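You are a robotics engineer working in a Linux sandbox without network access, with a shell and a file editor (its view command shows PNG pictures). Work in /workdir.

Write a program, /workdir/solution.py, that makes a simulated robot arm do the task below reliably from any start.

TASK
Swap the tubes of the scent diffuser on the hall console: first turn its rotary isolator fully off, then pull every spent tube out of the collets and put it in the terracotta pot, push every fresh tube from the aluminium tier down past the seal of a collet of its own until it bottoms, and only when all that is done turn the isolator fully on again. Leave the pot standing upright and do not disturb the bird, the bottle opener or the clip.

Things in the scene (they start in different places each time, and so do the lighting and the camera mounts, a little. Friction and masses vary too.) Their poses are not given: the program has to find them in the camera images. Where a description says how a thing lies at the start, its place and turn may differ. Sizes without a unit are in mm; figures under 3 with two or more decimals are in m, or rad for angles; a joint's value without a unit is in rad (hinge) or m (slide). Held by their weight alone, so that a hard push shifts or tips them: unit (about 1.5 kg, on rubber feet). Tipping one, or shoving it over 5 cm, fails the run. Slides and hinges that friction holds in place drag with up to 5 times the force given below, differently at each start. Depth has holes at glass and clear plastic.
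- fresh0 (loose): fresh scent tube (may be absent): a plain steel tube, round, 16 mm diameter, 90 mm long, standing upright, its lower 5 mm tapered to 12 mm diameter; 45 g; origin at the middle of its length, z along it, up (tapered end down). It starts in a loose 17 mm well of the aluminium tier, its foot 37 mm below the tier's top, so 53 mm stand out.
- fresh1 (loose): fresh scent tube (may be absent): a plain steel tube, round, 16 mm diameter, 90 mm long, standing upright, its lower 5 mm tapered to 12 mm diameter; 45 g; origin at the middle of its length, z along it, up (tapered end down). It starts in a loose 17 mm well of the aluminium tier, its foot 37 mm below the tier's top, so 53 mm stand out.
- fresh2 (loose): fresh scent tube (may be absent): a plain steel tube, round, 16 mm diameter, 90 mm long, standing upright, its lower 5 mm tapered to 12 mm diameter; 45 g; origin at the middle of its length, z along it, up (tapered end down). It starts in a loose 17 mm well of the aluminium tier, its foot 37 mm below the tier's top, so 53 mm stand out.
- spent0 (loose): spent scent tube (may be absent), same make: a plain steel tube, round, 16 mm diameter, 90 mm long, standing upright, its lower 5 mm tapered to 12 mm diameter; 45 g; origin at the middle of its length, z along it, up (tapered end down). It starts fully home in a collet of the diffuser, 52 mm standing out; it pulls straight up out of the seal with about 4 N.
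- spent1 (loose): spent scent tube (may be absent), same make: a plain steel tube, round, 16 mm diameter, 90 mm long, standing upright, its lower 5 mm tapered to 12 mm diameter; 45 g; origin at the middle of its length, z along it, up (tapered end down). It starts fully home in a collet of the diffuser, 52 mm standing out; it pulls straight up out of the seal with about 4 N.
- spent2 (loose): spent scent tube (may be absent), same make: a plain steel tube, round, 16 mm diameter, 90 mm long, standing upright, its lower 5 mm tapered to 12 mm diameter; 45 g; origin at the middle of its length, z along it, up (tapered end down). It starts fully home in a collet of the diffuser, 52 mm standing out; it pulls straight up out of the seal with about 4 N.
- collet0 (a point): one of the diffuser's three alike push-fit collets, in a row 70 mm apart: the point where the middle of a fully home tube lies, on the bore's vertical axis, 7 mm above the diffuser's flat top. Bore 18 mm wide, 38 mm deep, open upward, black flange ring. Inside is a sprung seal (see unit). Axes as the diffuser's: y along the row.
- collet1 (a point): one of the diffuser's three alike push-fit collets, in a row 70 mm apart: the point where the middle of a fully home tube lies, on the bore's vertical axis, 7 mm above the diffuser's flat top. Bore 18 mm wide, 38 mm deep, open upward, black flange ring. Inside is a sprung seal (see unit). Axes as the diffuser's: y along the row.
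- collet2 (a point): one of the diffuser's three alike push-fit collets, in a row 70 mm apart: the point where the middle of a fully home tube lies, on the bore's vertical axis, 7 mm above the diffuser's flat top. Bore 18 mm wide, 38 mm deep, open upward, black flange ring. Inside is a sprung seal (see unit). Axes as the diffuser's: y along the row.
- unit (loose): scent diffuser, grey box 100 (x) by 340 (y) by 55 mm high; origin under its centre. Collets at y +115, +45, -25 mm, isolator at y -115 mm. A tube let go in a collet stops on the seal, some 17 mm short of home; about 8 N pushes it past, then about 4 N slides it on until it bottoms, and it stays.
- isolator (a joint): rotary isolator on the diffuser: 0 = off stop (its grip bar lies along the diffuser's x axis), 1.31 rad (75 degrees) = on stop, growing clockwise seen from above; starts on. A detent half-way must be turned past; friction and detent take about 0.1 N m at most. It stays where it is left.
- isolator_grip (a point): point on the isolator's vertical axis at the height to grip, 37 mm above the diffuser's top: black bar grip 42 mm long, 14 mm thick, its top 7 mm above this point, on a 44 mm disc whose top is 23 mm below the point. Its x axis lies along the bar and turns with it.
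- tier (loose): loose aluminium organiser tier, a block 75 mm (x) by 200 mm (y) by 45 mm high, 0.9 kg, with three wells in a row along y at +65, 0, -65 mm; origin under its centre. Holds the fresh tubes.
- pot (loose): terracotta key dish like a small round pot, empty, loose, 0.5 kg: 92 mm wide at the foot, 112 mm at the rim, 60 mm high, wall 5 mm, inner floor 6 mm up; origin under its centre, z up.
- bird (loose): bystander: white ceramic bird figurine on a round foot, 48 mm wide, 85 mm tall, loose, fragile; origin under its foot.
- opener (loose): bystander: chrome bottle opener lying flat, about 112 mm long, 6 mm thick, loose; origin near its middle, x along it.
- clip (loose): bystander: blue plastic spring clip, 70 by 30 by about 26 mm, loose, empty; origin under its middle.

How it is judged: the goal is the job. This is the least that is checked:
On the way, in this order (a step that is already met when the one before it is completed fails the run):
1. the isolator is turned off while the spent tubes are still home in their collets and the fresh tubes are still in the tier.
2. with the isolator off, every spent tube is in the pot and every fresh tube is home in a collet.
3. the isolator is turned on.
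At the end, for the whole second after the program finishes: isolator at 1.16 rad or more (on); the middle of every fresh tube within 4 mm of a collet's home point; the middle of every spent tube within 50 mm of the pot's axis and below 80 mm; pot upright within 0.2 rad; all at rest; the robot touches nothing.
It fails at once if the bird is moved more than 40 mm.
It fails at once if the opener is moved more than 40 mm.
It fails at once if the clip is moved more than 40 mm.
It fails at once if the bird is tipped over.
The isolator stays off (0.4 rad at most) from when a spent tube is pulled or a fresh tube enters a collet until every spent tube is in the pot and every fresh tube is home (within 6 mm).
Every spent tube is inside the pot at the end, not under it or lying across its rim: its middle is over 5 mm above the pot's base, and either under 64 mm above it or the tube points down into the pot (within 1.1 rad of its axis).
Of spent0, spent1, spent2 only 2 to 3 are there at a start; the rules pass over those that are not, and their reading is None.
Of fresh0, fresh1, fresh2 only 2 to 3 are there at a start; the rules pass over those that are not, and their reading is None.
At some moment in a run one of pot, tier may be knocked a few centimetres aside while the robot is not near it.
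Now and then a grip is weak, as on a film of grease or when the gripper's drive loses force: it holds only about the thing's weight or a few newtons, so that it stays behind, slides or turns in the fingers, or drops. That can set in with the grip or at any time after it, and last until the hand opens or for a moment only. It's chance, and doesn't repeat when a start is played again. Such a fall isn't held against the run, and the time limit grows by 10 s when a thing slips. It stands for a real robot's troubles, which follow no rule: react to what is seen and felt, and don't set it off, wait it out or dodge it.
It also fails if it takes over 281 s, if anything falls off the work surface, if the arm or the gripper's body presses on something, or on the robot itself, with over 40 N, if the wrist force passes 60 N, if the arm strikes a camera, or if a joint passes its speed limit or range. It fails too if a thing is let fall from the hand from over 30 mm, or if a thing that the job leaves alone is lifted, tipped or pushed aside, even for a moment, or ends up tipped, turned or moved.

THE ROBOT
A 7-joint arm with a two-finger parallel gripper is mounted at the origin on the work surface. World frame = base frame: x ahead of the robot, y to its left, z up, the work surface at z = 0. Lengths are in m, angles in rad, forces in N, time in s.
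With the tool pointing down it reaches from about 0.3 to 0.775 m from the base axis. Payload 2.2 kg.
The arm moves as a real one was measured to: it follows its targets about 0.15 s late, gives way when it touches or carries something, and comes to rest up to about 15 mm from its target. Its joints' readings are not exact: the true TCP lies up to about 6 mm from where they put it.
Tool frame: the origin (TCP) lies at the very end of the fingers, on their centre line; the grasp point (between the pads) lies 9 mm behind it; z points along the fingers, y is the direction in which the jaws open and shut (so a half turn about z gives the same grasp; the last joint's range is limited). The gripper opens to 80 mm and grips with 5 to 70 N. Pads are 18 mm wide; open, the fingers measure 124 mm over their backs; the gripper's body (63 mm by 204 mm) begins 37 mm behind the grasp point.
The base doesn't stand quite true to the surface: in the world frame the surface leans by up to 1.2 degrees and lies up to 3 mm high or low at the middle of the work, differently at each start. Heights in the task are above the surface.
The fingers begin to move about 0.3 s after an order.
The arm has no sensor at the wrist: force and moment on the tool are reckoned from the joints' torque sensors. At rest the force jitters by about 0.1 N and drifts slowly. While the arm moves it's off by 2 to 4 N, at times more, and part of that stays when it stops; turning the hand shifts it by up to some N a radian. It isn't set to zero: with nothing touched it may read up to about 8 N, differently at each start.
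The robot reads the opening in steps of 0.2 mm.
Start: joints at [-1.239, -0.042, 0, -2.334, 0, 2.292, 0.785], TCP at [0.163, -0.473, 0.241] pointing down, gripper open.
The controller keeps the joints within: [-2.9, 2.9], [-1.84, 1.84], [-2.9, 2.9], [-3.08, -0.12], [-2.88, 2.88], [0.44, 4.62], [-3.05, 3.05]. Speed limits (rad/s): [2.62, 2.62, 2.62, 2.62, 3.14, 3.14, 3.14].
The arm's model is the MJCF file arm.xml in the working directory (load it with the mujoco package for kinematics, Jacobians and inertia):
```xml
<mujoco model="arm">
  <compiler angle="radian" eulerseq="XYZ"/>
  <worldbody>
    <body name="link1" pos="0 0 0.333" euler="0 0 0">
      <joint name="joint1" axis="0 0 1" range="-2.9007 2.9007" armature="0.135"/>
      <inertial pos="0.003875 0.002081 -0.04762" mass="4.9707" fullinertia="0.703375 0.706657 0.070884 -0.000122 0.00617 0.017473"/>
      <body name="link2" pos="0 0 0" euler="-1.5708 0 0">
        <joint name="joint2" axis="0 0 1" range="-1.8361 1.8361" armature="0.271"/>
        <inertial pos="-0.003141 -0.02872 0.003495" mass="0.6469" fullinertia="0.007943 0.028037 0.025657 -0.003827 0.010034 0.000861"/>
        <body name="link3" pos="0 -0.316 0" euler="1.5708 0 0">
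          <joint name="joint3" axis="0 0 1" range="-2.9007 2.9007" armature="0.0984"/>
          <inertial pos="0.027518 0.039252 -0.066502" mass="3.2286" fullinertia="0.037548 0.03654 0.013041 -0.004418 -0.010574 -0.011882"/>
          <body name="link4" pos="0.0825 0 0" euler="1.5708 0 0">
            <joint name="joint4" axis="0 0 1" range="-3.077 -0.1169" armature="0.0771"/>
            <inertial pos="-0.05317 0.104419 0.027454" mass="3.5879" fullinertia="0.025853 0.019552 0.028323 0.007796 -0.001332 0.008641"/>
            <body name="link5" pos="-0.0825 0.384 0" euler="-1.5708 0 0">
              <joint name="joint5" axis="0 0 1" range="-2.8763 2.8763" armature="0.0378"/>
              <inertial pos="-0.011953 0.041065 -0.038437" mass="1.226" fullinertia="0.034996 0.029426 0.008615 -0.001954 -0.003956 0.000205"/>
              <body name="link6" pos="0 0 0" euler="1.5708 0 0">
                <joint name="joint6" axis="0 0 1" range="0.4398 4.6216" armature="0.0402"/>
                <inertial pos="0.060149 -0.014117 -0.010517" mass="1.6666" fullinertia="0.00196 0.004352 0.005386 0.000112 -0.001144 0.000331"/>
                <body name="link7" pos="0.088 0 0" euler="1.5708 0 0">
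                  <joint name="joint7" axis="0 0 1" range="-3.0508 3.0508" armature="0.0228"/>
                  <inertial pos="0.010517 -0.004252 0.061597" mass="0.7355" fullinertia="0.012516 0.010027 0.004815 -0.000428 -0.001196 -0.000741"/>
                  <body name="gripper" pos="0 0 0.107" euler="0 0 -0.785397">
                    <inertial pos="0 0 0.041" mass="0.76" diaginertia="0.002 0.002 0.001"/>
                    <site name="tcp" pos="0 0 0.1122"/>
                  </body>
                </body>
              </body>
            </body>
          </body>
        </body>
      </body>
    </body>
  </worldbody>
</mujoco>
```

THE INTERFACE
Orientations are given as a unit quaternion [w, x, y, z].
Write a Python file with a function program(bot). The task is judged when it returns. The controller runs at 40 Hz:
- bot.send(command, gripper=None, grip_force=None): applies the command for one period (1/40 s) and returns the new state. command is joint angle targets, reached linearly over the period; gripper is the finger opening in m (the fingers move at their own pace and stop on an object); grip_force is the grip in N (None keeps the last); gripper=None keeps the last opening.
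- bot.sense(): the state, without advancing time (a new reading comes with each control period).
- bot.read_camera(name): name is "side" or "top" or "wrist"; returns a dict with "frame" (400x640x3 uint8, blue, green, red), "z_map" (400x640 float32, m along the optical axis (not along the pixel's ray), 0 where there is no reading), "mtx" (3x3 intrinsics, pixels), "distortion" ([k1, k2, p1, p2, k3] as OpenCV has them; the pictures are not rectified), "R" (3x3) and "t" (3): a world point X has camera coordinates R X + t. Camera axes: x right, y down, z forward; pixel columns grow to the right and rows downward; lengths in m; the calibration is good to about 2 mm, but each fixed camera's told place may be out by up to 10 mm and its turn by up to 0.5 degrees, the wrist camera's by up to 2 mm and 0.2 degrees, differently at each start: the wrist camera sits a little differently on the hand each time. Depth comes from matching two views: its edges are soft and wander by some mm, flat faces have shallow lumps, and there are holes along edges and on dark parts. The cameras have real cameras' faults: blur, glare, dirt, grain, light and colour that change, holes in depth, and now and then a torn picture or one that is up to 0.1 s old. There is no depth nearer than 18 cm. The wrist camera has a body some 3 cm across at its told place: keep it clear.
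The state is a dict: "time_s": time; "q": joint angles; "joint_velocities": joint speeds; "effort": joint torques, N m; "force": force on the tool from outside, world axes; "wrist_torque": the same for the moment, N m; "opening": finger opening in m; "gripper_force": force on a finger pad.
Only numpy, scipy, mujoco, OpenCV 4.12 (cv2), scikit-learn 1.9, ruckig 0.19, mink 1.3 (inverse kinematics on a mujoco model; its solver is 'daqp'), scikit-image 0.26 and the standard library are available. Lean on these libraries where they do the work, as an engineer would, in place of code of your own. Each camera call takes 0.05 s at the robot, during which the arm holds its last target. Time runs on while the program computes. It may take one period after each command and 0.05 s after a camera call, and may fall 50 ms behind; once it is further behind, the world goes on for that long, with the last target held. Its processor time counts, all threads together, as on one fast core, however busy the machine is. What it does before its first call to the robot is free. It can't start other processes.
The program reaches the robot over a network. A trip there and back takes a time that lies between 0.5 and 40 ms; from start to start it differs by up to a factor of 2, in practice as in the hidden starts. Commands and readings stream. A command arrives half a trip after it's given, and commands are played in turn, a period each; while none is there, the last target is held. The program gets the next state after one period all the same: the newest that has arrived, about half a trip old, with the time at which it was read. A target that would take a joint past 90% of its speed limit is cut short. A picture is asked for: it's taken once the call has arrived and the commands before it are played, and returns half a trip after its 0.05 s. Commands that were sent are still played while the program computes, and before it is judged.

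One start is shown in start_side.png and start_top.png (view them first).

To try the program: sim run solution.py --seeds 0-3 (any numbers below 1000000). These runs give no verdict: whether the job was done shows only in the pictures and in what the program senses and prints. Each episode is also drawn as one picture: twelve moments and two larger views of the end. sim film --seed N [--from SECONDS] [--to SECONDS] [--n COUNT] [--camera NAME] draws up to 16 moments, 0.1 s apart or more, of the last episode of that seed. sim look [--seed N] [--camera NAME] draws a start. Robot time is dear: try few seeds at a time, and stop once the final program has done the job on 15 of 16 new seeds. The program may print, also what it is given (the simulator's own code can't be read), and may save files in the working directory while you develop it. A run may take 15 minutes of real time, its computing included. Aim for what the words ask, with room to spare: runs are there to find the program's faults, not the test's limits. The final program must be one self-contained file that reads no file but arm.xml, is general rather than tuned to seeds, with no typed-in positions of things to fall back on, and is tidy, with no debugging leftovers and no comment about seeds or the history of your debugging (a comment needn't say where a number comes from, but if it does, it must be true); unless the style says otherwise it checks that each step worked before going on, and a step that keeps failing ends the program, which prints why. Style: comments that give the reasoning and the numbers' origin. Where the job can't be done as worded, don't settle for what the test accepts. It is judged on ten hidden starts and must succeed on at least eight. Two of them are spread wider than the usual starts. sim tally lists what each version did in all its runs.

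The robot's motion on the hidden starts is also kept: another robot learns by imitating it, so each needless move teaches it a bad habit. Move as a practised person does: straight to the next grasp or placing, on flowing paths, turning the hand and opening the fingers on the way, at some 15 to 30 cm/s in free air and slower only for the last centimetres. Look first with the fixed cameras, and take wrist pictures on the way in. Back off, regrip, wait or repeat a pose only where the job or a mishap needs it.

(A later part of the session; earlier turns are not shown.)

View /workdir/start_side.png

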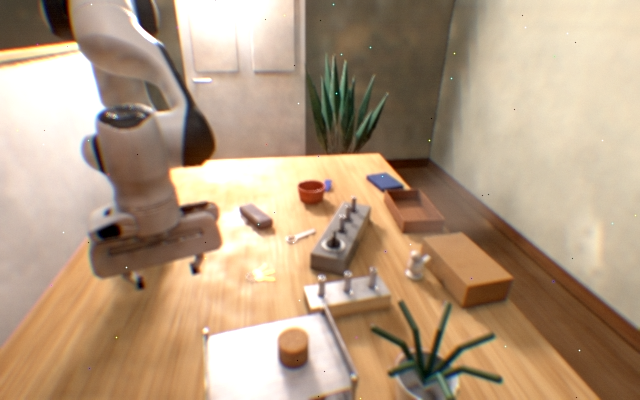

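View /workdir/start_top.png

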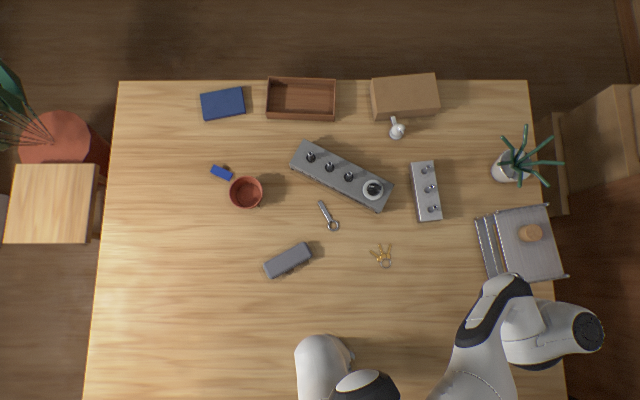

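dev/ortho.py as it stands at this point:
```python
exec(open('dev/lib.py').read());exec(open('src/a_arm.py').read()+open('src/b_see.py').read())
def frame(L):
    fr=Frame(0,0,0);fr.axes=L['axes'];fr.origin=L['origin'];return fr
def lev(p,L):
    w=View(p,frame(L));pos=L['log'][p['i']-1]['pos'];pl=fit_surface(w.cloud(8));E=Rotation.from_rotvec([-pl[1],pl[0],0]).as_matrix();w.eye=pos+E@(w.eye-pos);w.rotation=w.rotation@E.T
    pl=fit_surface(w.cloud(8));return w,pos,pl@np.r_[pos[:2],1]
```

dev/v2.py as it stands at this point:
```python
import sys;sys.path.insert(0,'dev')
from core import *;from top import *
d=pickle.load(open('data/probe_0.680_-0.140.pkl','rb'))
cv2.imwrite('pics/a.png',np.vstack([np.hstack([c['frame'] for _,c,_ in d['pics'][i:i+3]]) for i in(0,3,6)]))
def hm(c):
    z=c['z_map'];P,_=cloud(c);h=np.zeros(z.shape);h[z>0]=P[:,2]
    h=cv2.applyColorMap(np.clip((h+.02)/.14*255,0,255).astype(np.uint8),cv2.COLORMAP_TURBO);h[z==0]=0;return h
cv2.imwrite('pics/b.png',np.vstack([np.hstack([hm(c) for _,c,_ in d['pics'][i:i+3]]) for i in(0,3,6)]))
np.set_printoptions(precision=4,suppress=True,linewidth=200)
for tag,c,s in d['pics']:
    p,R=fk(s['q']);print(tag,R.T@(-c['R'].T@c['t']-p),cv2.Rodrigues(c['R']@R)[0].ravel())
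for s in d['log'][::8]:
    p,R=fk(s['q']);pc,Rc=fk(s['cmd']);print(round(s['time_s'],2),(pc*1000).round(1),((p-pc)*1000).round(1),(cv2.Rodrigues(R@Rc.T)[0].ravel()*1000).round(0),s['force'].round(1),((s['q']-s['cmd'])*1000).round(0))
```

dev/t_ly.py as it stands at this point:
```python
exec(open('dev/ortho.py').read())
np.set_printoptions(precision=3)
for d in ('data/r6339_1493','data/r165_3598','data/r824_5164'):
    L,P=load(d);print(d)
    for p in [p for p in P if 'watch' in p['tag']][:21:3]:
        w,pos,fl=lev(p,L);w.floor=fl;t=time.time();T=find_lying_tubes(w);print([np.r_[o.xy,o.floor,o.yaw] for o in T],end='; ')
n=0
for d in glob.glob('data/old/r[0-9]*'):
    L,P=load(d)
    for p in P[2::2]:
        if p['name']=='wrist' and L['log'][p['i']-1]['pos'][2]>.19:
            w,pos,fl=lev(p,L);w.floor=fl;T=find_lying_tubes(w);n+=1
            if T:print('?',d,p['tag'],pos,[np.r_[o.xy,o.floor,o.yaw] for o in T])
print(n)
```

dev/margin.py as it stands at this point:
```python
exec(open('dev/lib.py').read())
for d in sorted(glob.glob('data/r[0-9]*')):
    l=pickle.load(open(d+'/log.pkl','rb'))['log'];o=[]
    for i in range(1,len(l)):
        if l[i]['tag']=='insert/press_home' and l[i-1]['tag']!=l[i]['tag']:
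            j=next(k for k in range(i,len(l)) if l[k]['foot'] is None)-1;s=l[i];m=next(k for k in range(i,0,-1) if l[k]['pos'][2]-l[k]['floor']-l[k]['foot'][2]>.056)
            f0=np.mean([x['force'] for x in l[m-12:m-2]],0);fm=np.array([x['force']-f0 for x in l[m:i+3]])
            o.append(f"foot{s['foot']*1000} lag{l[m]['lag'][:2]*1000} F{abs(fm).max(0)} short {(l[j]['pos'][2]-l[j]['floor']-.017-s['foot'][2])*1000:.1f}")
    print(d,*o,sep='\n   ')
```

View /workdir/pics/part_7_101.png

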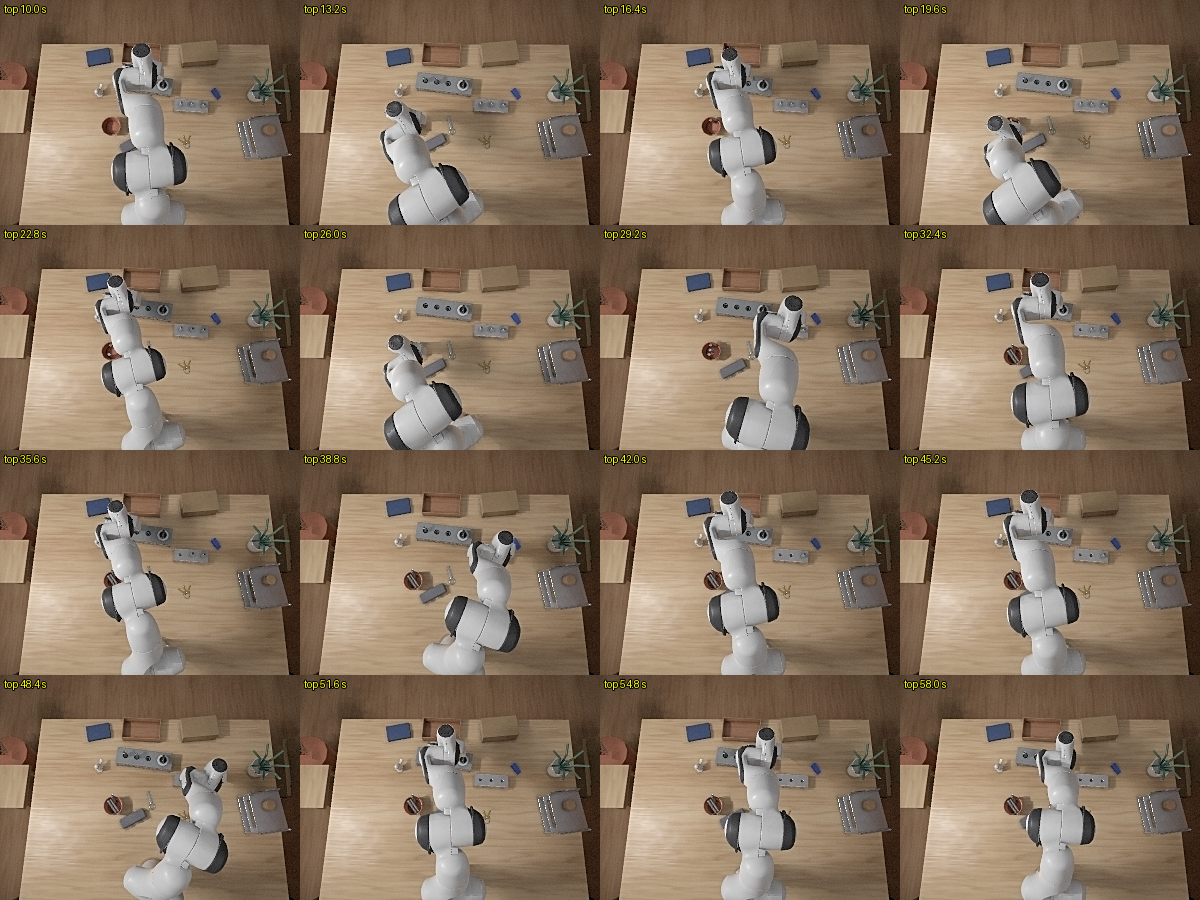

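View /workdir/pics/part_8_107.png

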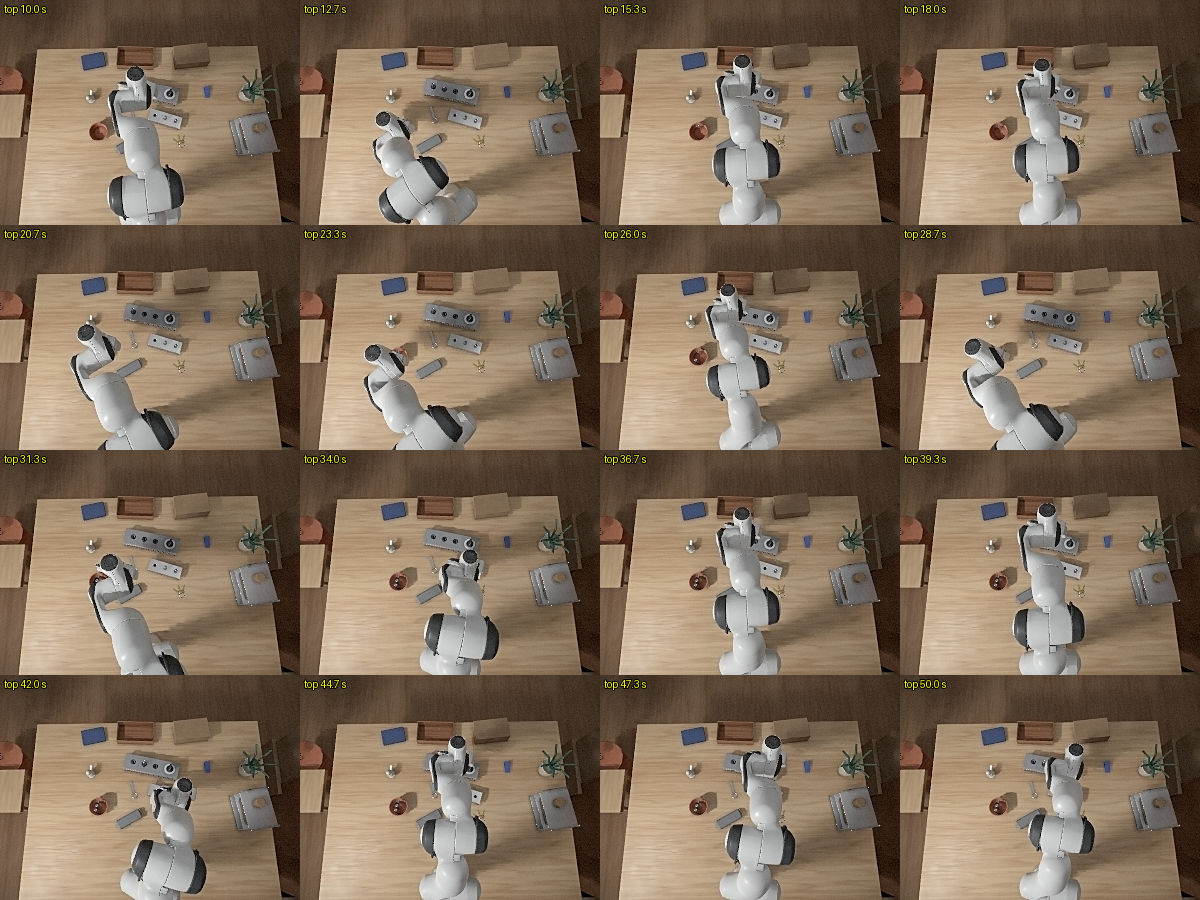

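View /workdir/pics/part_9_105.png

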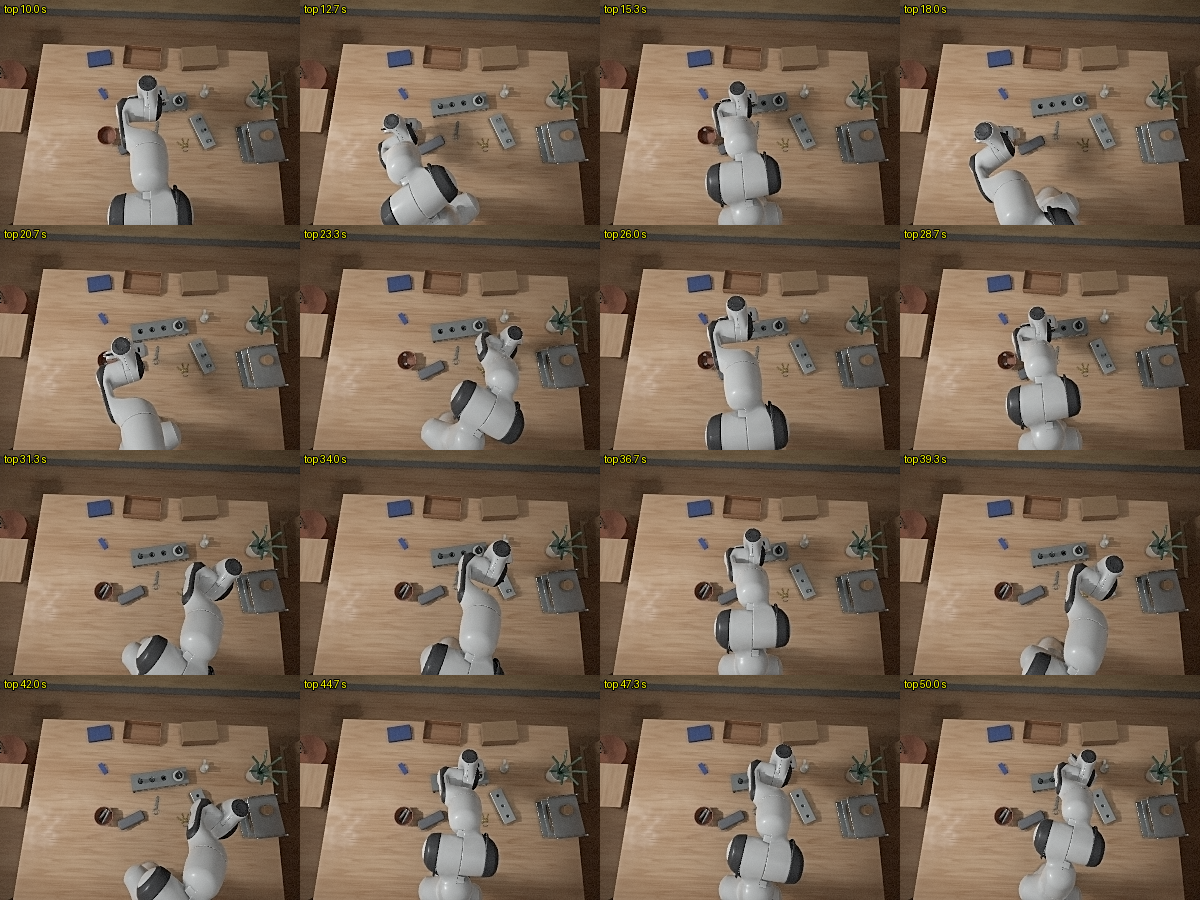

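```bash
cd /workdir; md5sum solution.py; sim run solution.py --seeds 108-115 | tee final_b.txt; sim tally | tail -1; python - <<'E'
exec(open('dev/lib.py').read())
import re
ends(re.findall(r'picture: (\S+)',open('final_b.txt').read()),'pics/a.png')
E
```

View /workdir/pics/a.png

```text
26ea57573f6df8200d17a6e6dec4d23e  solution.py
seed 108: ran (43.62 s, 0.21 s of it while the program computed)
  peaks (forces smoothed over 0.04 s; joint_speed as a share of its limit): {'wrist_N': 18.93, 'joint_speed': 0.38}
  printed:
      6.5 s: isolator off
     12.2 s: spent tube in the pot
     18.7 s: spent tube in the pot
     28.0 s: fresh tube home
     36.8 s: fresh tube home
     42.3 s: isolator on, at 1.28 rad; done
seed 109: ran (50.51 s, 0.23 s of it while the program computed)
  peaks (forces smoothed over 0.04 s; joint_speed as a share of its limit): {'wrist_N': 19.07, 'joint_speed': 0.32}
  printed:
      6.7 s: isolator off
     12.6 s: spent tube in the pot
     19.6 s: spent tube in the pot
     28.4 s: fresh tube home
     35.7 s: fresh tube home
     43.7 s: fresh tube home
     49.2 s: isolator on, at 1.31 rad; done
seed 110: ran (46.23 s, 0.26 s of it while the program computed)
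  peaks (forces smoothed over 0.04 s; joint_speed as a share of its limit): {'wrist_N': 19.98, 'joint_speed': 0.32}
  printed:
      6.9 s: isolator off
     13.3 s: spent tube in the pot
     21.4 s: spent tube in the pot
     31.0 s: fresh tube home
     39.5 s: fresh tube home
     44.9 s: isolator on, at 1.31 rad; done
seed 111: ran (45.44 s, 0.11 s of it while the program computed)
  peaks (forces smoothed over 0.04 s; joint_speed as a share of its limit): {'wrist_N': 17.81, 'joint_speed': 0.32}
  printed:
      6.1 s: isolator off
     12.4 s: spent tube in the pot
     20.5 s: spent tube in the pot
     29.9 s: fresh tube home
     38.8 s: fresh tube home
     44.1 s: isolator on, at 1.25 rad; done
seed 112: ran (43.25 s, 0.09 s of it while the program computed)
  peaks (forces smoothed over 0.04 s; joint_speed as a share of its limit): {'wrist_N': 19.01, 'joint_speed': 0.32}
  printed:
      6.7 s: isolator off
     12.4 s: spent tube in the pot
     19.4 s: spent tube in the pot
     28.4 s: fresh tube home
     36.5 s: fresh tube home
     41.9 s: isolator on, at 1.27 rad; done
seed 113: ran (59.41 s, 0.24 s of it while the program computed)
  peaks (forces smoothed over 0.04 s; joint_speed as a share of its limit): {'wrist_N': 17.51, 'joint_speed': 0.32}
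  printed:
      6.6 s: isolator off
     12.5 s: spent tube in the pot
     18.8 s: spent tube in the pot
     24.8 s: spent tube in the pot
     34.4 s: fresh tube home
     43.6 s: fresh tube home
     52.7 s: fresh tube home
     58.1 s: isolator on, at 1.31 rad; done
seed 114: ran (52.86 s, 0.23 s of it while the program computed)
  peaks (forces smoothed over 0.04 s; joint_speed as a share of its limit): {'wrist_N': 19.49, 'joint_speed': 0.32}
  printed:
      6.7 s: isolator off
     12.5 s: spent tube in the pot
     19.7 s: spent tube in the pot
     27.5 s: spent tube in the pot
     37.3 s: fresh tube home
     46.1 s: fresh tube home
     51.5 s: isolator on, at 1.31 rad; done
seed 115: ran (59.53 s, 0.38 s of it while the program computed)
  peaks (forces smoothed over 0.04 s; joint_speed as a share of its limit): {'wrist_N': 19.54, 'joint_speed': 0.32}
  printed:
      6.4 s: isolator off
     12.5 s: spent tube in the pot
     19.4 s: spent tube in the pot
     26.1 s: spent tube in the pot
     36.0 s: fresh tube home
     44.5 s: fresh tube home
     52.8 s: fresh tube home
     58.2 s: isolator on, at 1.31 rad; done
seed 108 drawn, picture: /workdir/pics/film_79_108.png
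seed 109 drawn, picture: /workdir/pics/film_79_109.png
seed 110 drawn, picture: /workdir/pics/film_79_110.png
seed 111 drawn, picture: /workdir/pics/film_79_111.png
seed 112 drawn, picture: /workdir/pics/film_79_112.png
seed 113 drawn, picture: /workdir/pics/film_79_113.png
seed 114 drawn, picture: /workdir/pics/film_79_114.png
seed 115 drawn, picture: /workdir/pics/film_79_115.png
8 run
version 15, solution.py as it stands: 16 runs, on seeds 100-115; peak wrist force 21 N, highest fall 5 mm, largest shift of a thing to be left alone 34 mm
```

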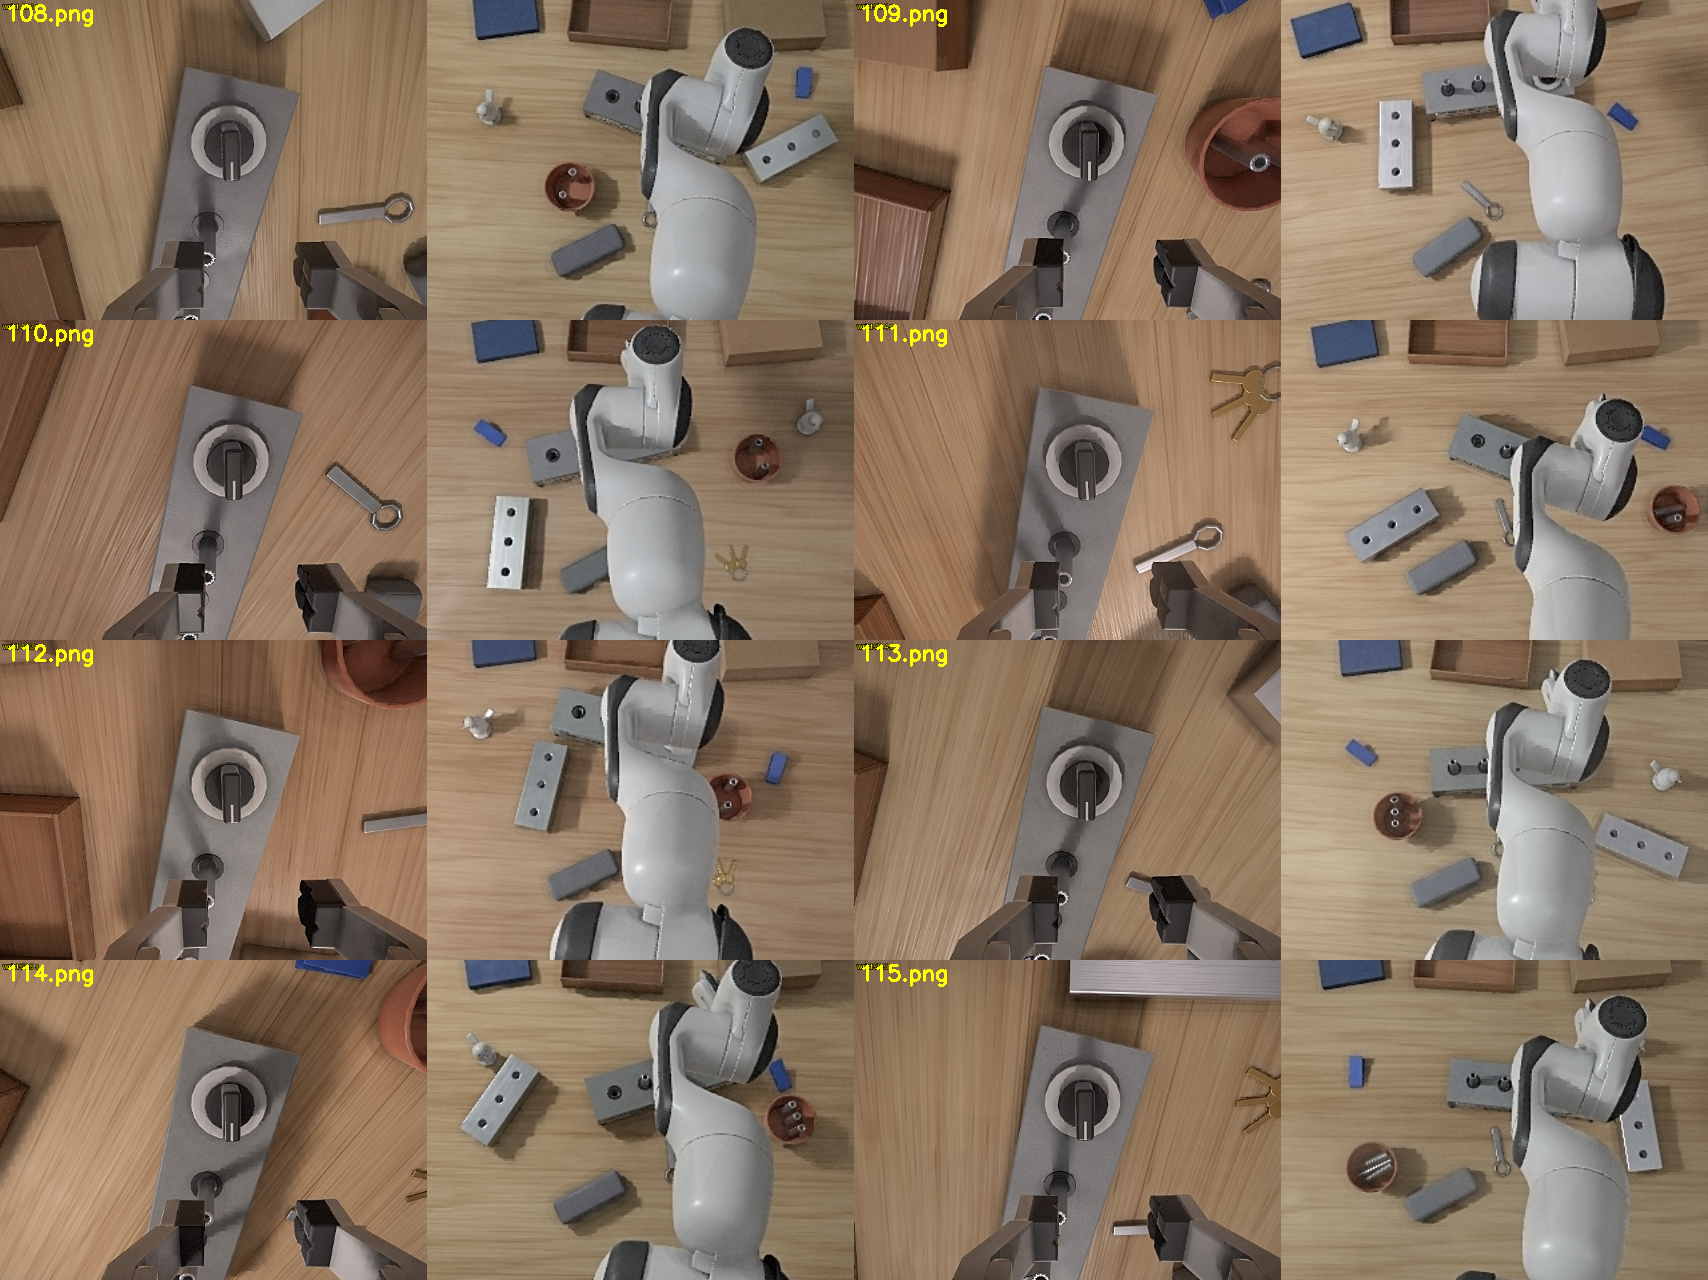

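```bash
cd /workdir; python - <<'E'
import subprocess,re,cv2,numpy as np
exec(open('dev/lib.py').read())
txt=open('final_a.txt').read()+open('final_b.txt').read()
ims=[]
for s,T in re.findall(r'seed (\d+): ran \(([\d.]+) s',txt):
    o=subprocess.run(f'sim film --seed {s} --from 0 --to {T} --n 2 --camera top',shell=True,capture_output=True,text=True).stdout
    im=cv2.imread(re.search(r'picture: (\S+)',o).group(1))
    if s=='100':print(im.shape)
    h=im.shape[0];w=h*4//3
    a,b=[cv2.cvtColor(x,cv2.COLOR_BGR2GRAY) for x in(im[:,:w],im[:,w:2*w])]
    v=cv2.resize(np.dstack([a,a,b])[int(h*.2):int(h*.8),int(w*.2):int(w*.85)],(480,332),interpolation=cv2.INTER_CUBIC);cv2.putText(v,s,(5,20),0,.7,(0,255,255),2);ims.append(v)
sheet(ims,4,'pics/a.png')
E
sim film --seed 109 --from 20 --to 42 --n 8 --camera top
```

View /workdir/pics/a.png

```text
(450, 1200, 3)
picture: /workdir/pics/part_26_109.png
```

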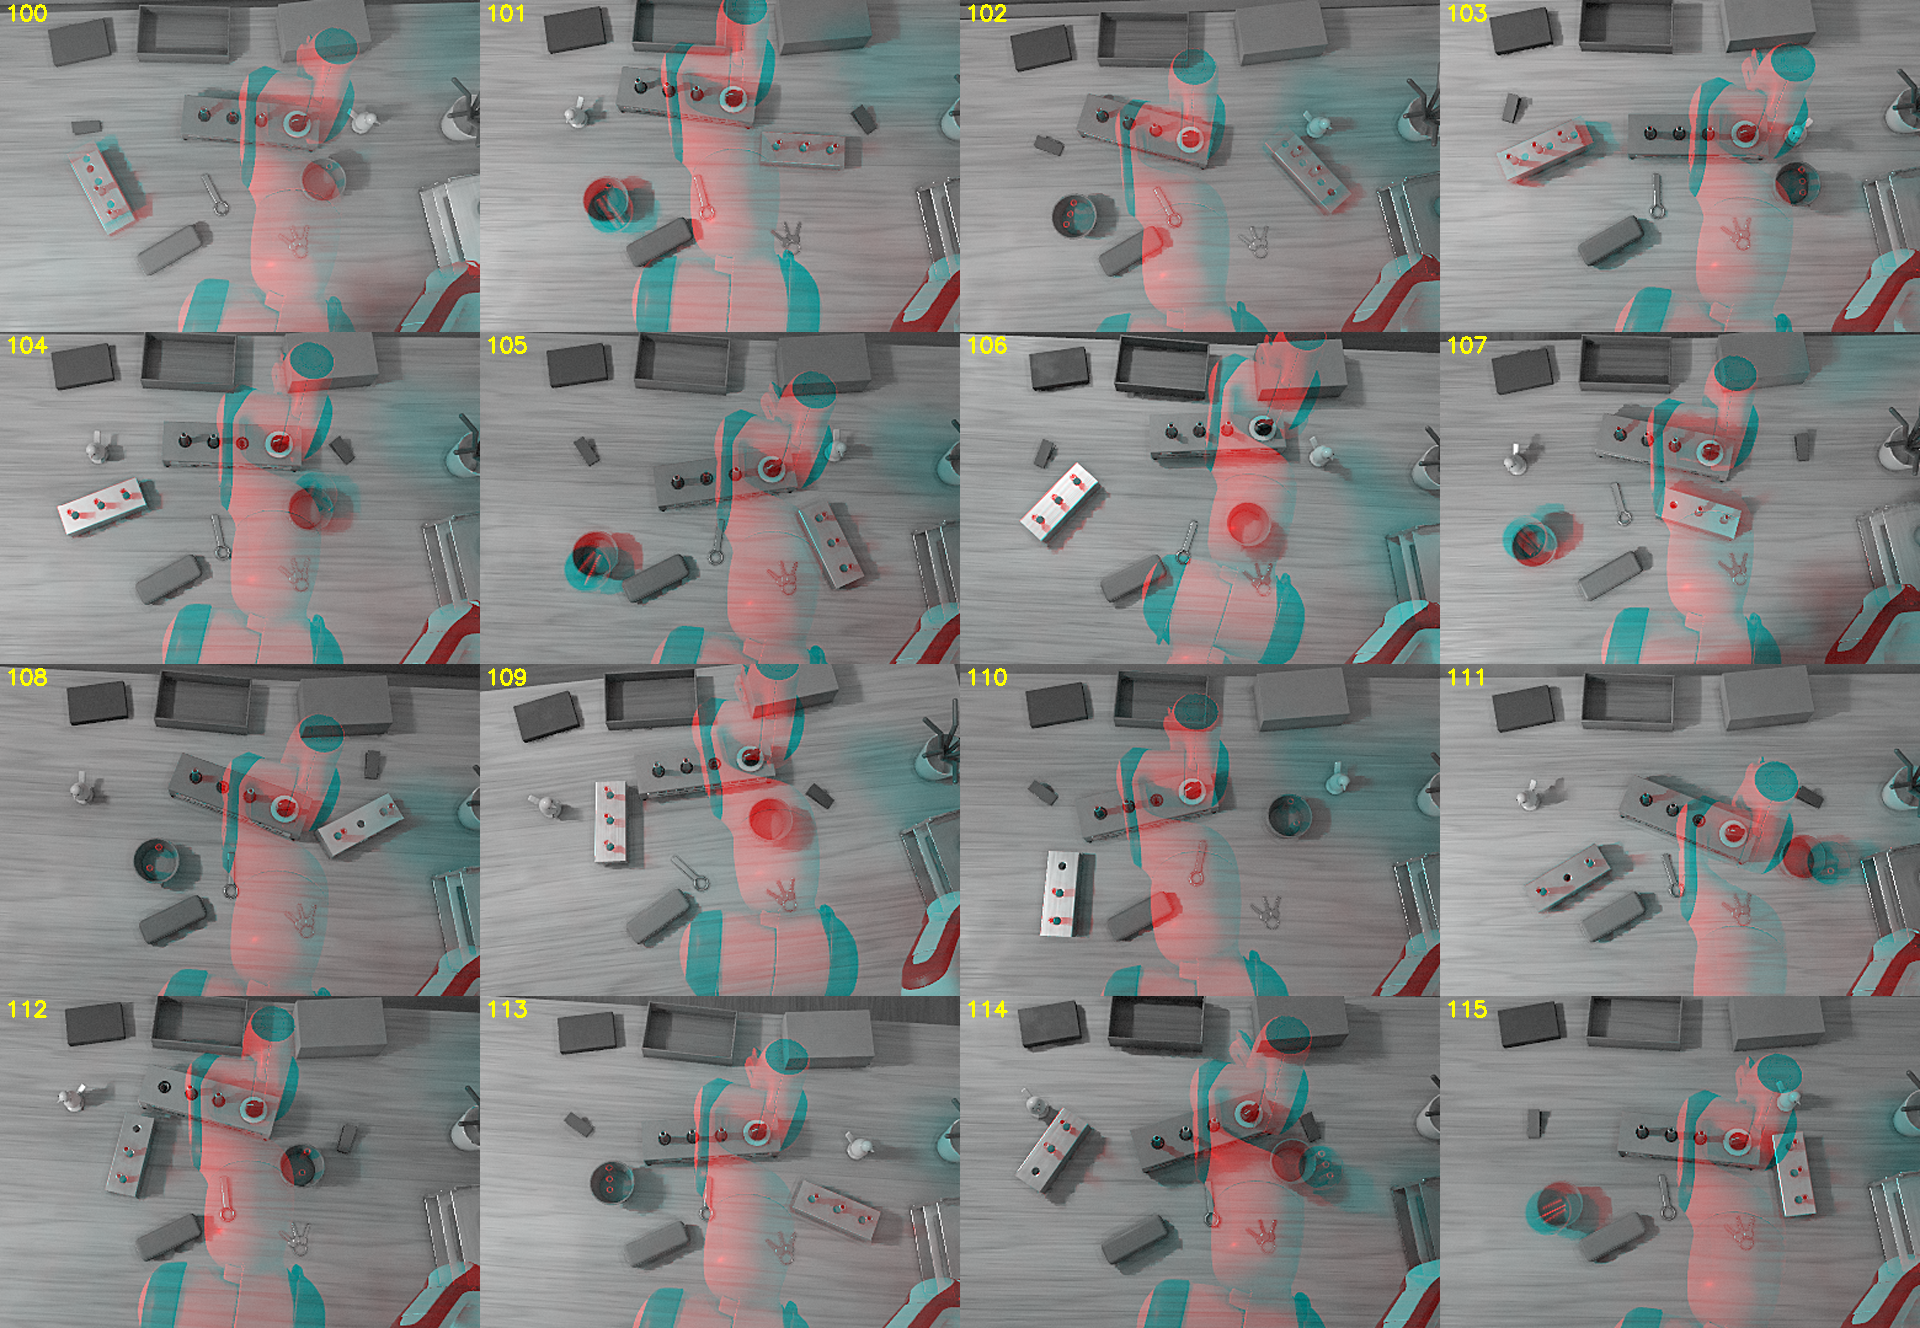

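```bash
cd /workdir; export OMP_NUM_THREADS=1; python - <<'E'
exec(open('dev/ortho.py').read())
for d in sorted(glob.glob('data/v13/r*'))+sorted(glob.glob('data/r[0-9]*')):
    L,P=load(d);fr=frame(L);T=[p for p in P if p['name']=='top'];r=Pose(np.array([.45,0]))
    a,b=View(T[0],fr),View(T[-1],fr)
    t0=find_block(a,TIER_SIZE,r,.5,1.6);t1=find_block(b,TIER_SIZE,t0,.1,.6)
    p0=find_pot(a,r,.5,.004);p1=find_pot(b,p0,.12,.004)
    print(d,'tier %.0f mm %.2f rad (score %.2f)'%(np.linalg.norm(t1.xy-t0.xy)*1e3,t1.yaw-t0.yaw,t1.score),'pot %.0f mm (%.2f)'%(np.linalg.norm(p1.xy-p0.xy)*1e3,p1.score))
E
sim tally; sim film --seed 114 --from 0 --to 16 --n 16 --camera top
```

View /workdir/pics/part_26_109.png

```text
data/v13/r1009_3727 tier 1 mm -0.02 rad (score 0.79) pot 1 mm (0.39)
data/v13/r1090_1115 tier 3 mm -0.02 rad (score 0.66) pot 46 mm (0.63)
data/v13/r4116_1497 tier 1 mm -0.00 rad (score 0.75) pot 37 mm (0.13)
data/v13/r4506_1833 tier 61 mm 0.04 rad (score 0.68) pot 1 mm (0.66)
data/r2159_4089 tier 1 mm 0.00 rad (score 0.73) pot 1 mm (0.75)
data/r2537_428 tier 30 mm 0.01 rad (score 0.73) pot 1 mm (0.67)
data/r3676_1864 tier 32 mm 0.03 rad (score 0.71) pot 1 mm (0.67)
data/r923_824 tier 2 mm -0.01 rad (score 0.74) pot 2 mm (0.45)
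versions 1-3: 17 runs
version 4, dev/x.py: 2 runs, on seeds 1-2; peak wrist force 23 N, highest fall 0 mm, largest shift of a thing to be left alone 46 mm
version 5, dev/x.py: 4 runs, on seeds 8-11; peak wrist force 44 N, highest fall 2 mm, largest shift of a thing to be left alone 55 mm
version 6, dev/x.py: 4 runs, on seeds 0-3; peak wrist force 22 N, highest fall 0 mm, largest shift of a thing to be left alone 61 mm
version 7, dev/x.py: 4 runs, on seeds 4-7; peak wrist force 5 N, highest fall 100 mm, largest shift of a thing to be left alone 3 mm
version 8, dev/x.py: 4 runs, on seeds 4-7; peak wrist force 10 N, highest fall 98 mm, largest shift of a thing to be left alone 2 mm
version 9, dev/x.py: 4 runs, on seeds 4-7; peak wrist force 16 N, highest fall 90 mm, largest shift of a thing to be left alone 0 mm
version 10, dev/x.py: 4 runs, on seeds 4-7; peak wrist force 22 N, highest fall 111 mm, largest shift of a thing to be left alone 28 mm
version 11, dev/x.py: 4 runs, on seeds 4-7; peak wrist force 29 N, highest fall 94 mm, largest shift of a thing to be left alone 30 mm
version 12, dev/x.py: 8 runs, on seeds 20-27; peak wrist force 21 N, highest fall 2 mm, largest shift of a thing to be left alone 63 mm
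version 13, dev/x.py: 4 runs, on seeds 21-24; peak wrist force 20 N, highest fall 2 mm, largest shift of a thing to be left alone 63 mm
version 14, dev/x.py: 4 runs, on seeds 30-33; peak wrist force 19 N, highest fall 113 mm, largest shift of a thing to be left alone 34 mm
version 15, solution.py as it stands: 16 runs, on seeds 100-115; peak wrist force 21 N, highest fall 5 mm, largest shift of a thing to be left alone 34 mm
picture: /workdir/pics/part_27_114.png
```

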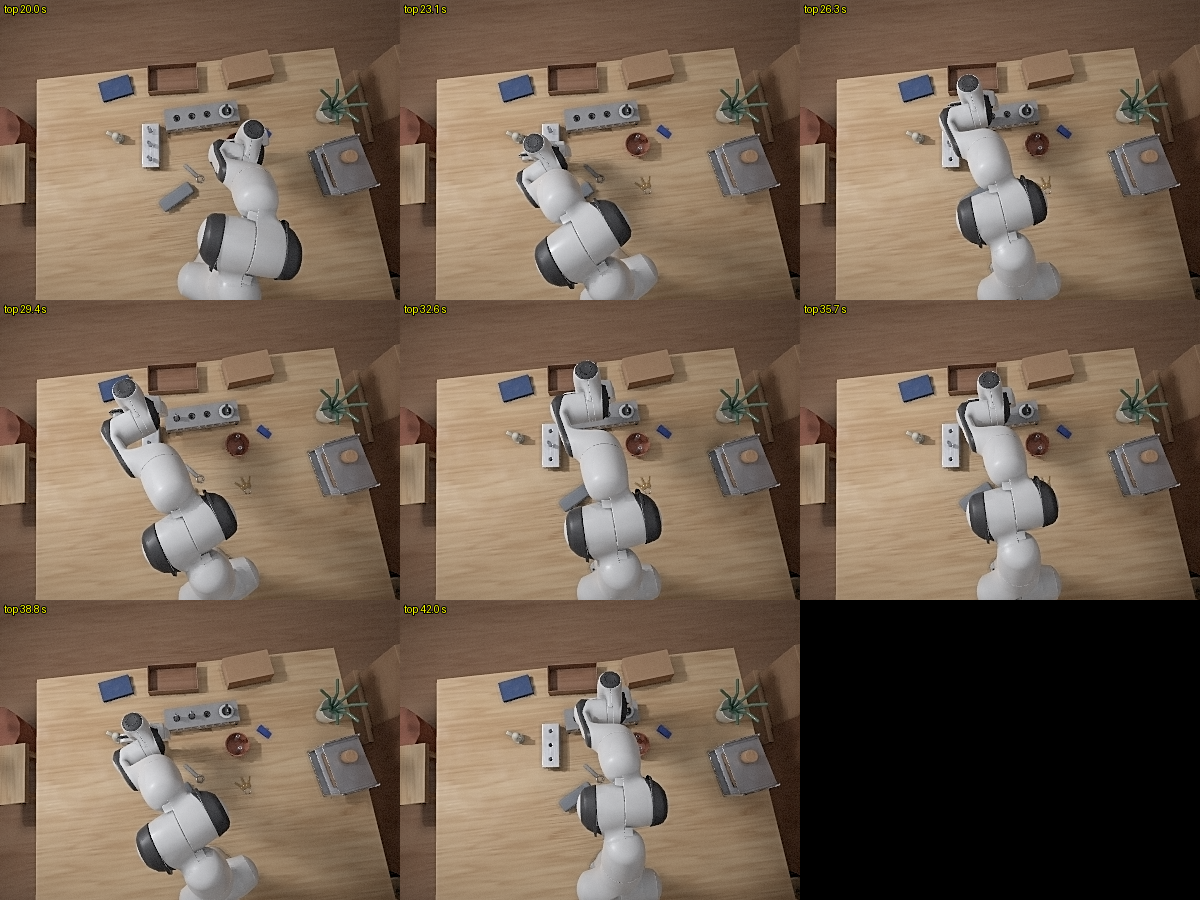

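```bash
cd /workdir; python - <<'E'
import subprocess,re,cv2,numpy as np
exec(open('dev/lib.py').read())
rows=[]
for s,T,(cx,cy) in ((100,48,(82,115)),(102,53,(200,115)),(103,59,(103,106)),(23,50,(205,117))):
    o=subprocess.run(f'sim film --seed {s} --from 0 --to {T} --n 16 --camera top',shell=True,capture_output=True,text=True).stdout
    im=cv2.imread(re.search(r'picture: (\S+)',o).group(1));F=[im[r*225:(r+1)*225,c*300:(c+1)*300] for r in range(4) for c in range(4)]
    a=cv2.cvtColor(F[0],cv2.COLOR_BGR2GRAY)
    for k,f in enumerate(F):
        b=cv2.cvtColor(f,cv2.COLOR_BGR2GRAY);v=cv2.resize(np.dstack([a,a,b])[55:165,cx-55:cx+55],(240,240),interpolation=cv2.INTER_CUBIC)
        cv2.putText(v,f'{s} {T*k/15:.0f}s',(5,15),0,.5,(0,255,255),1);rows.append(v)
sheet(rows,8,'pics/a.png')
E
```

View /workdir/pics/a.png

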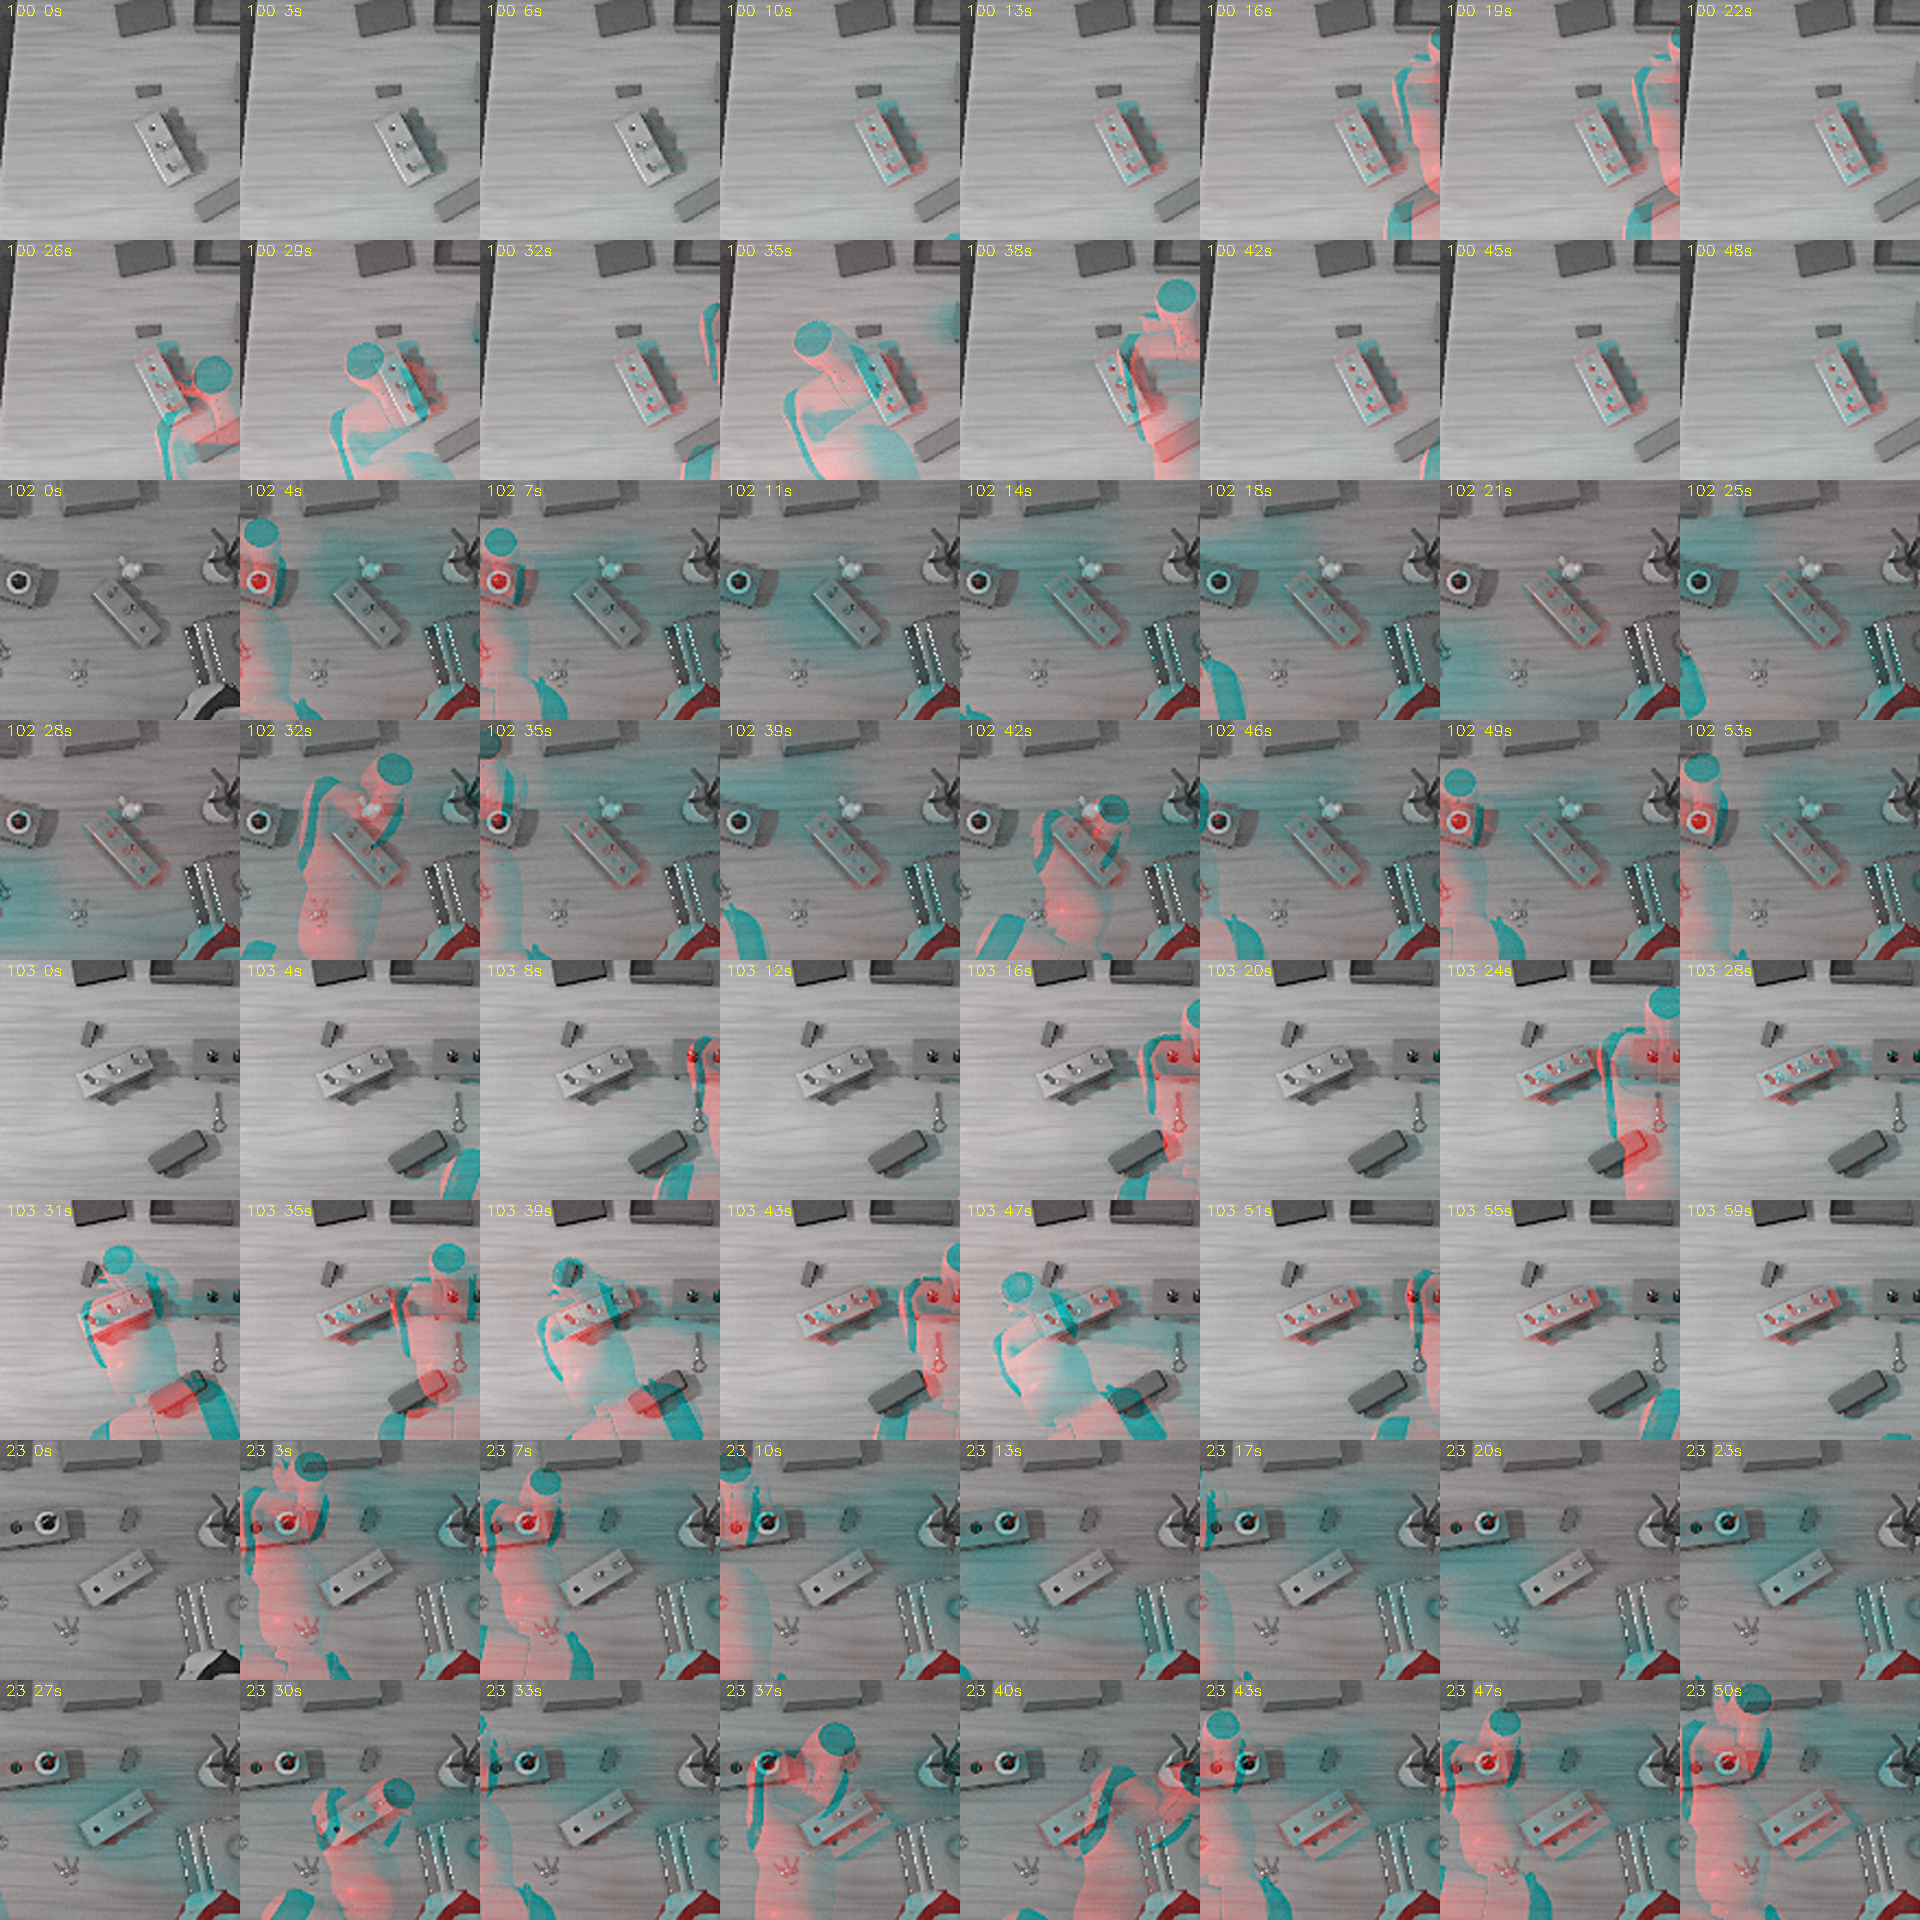

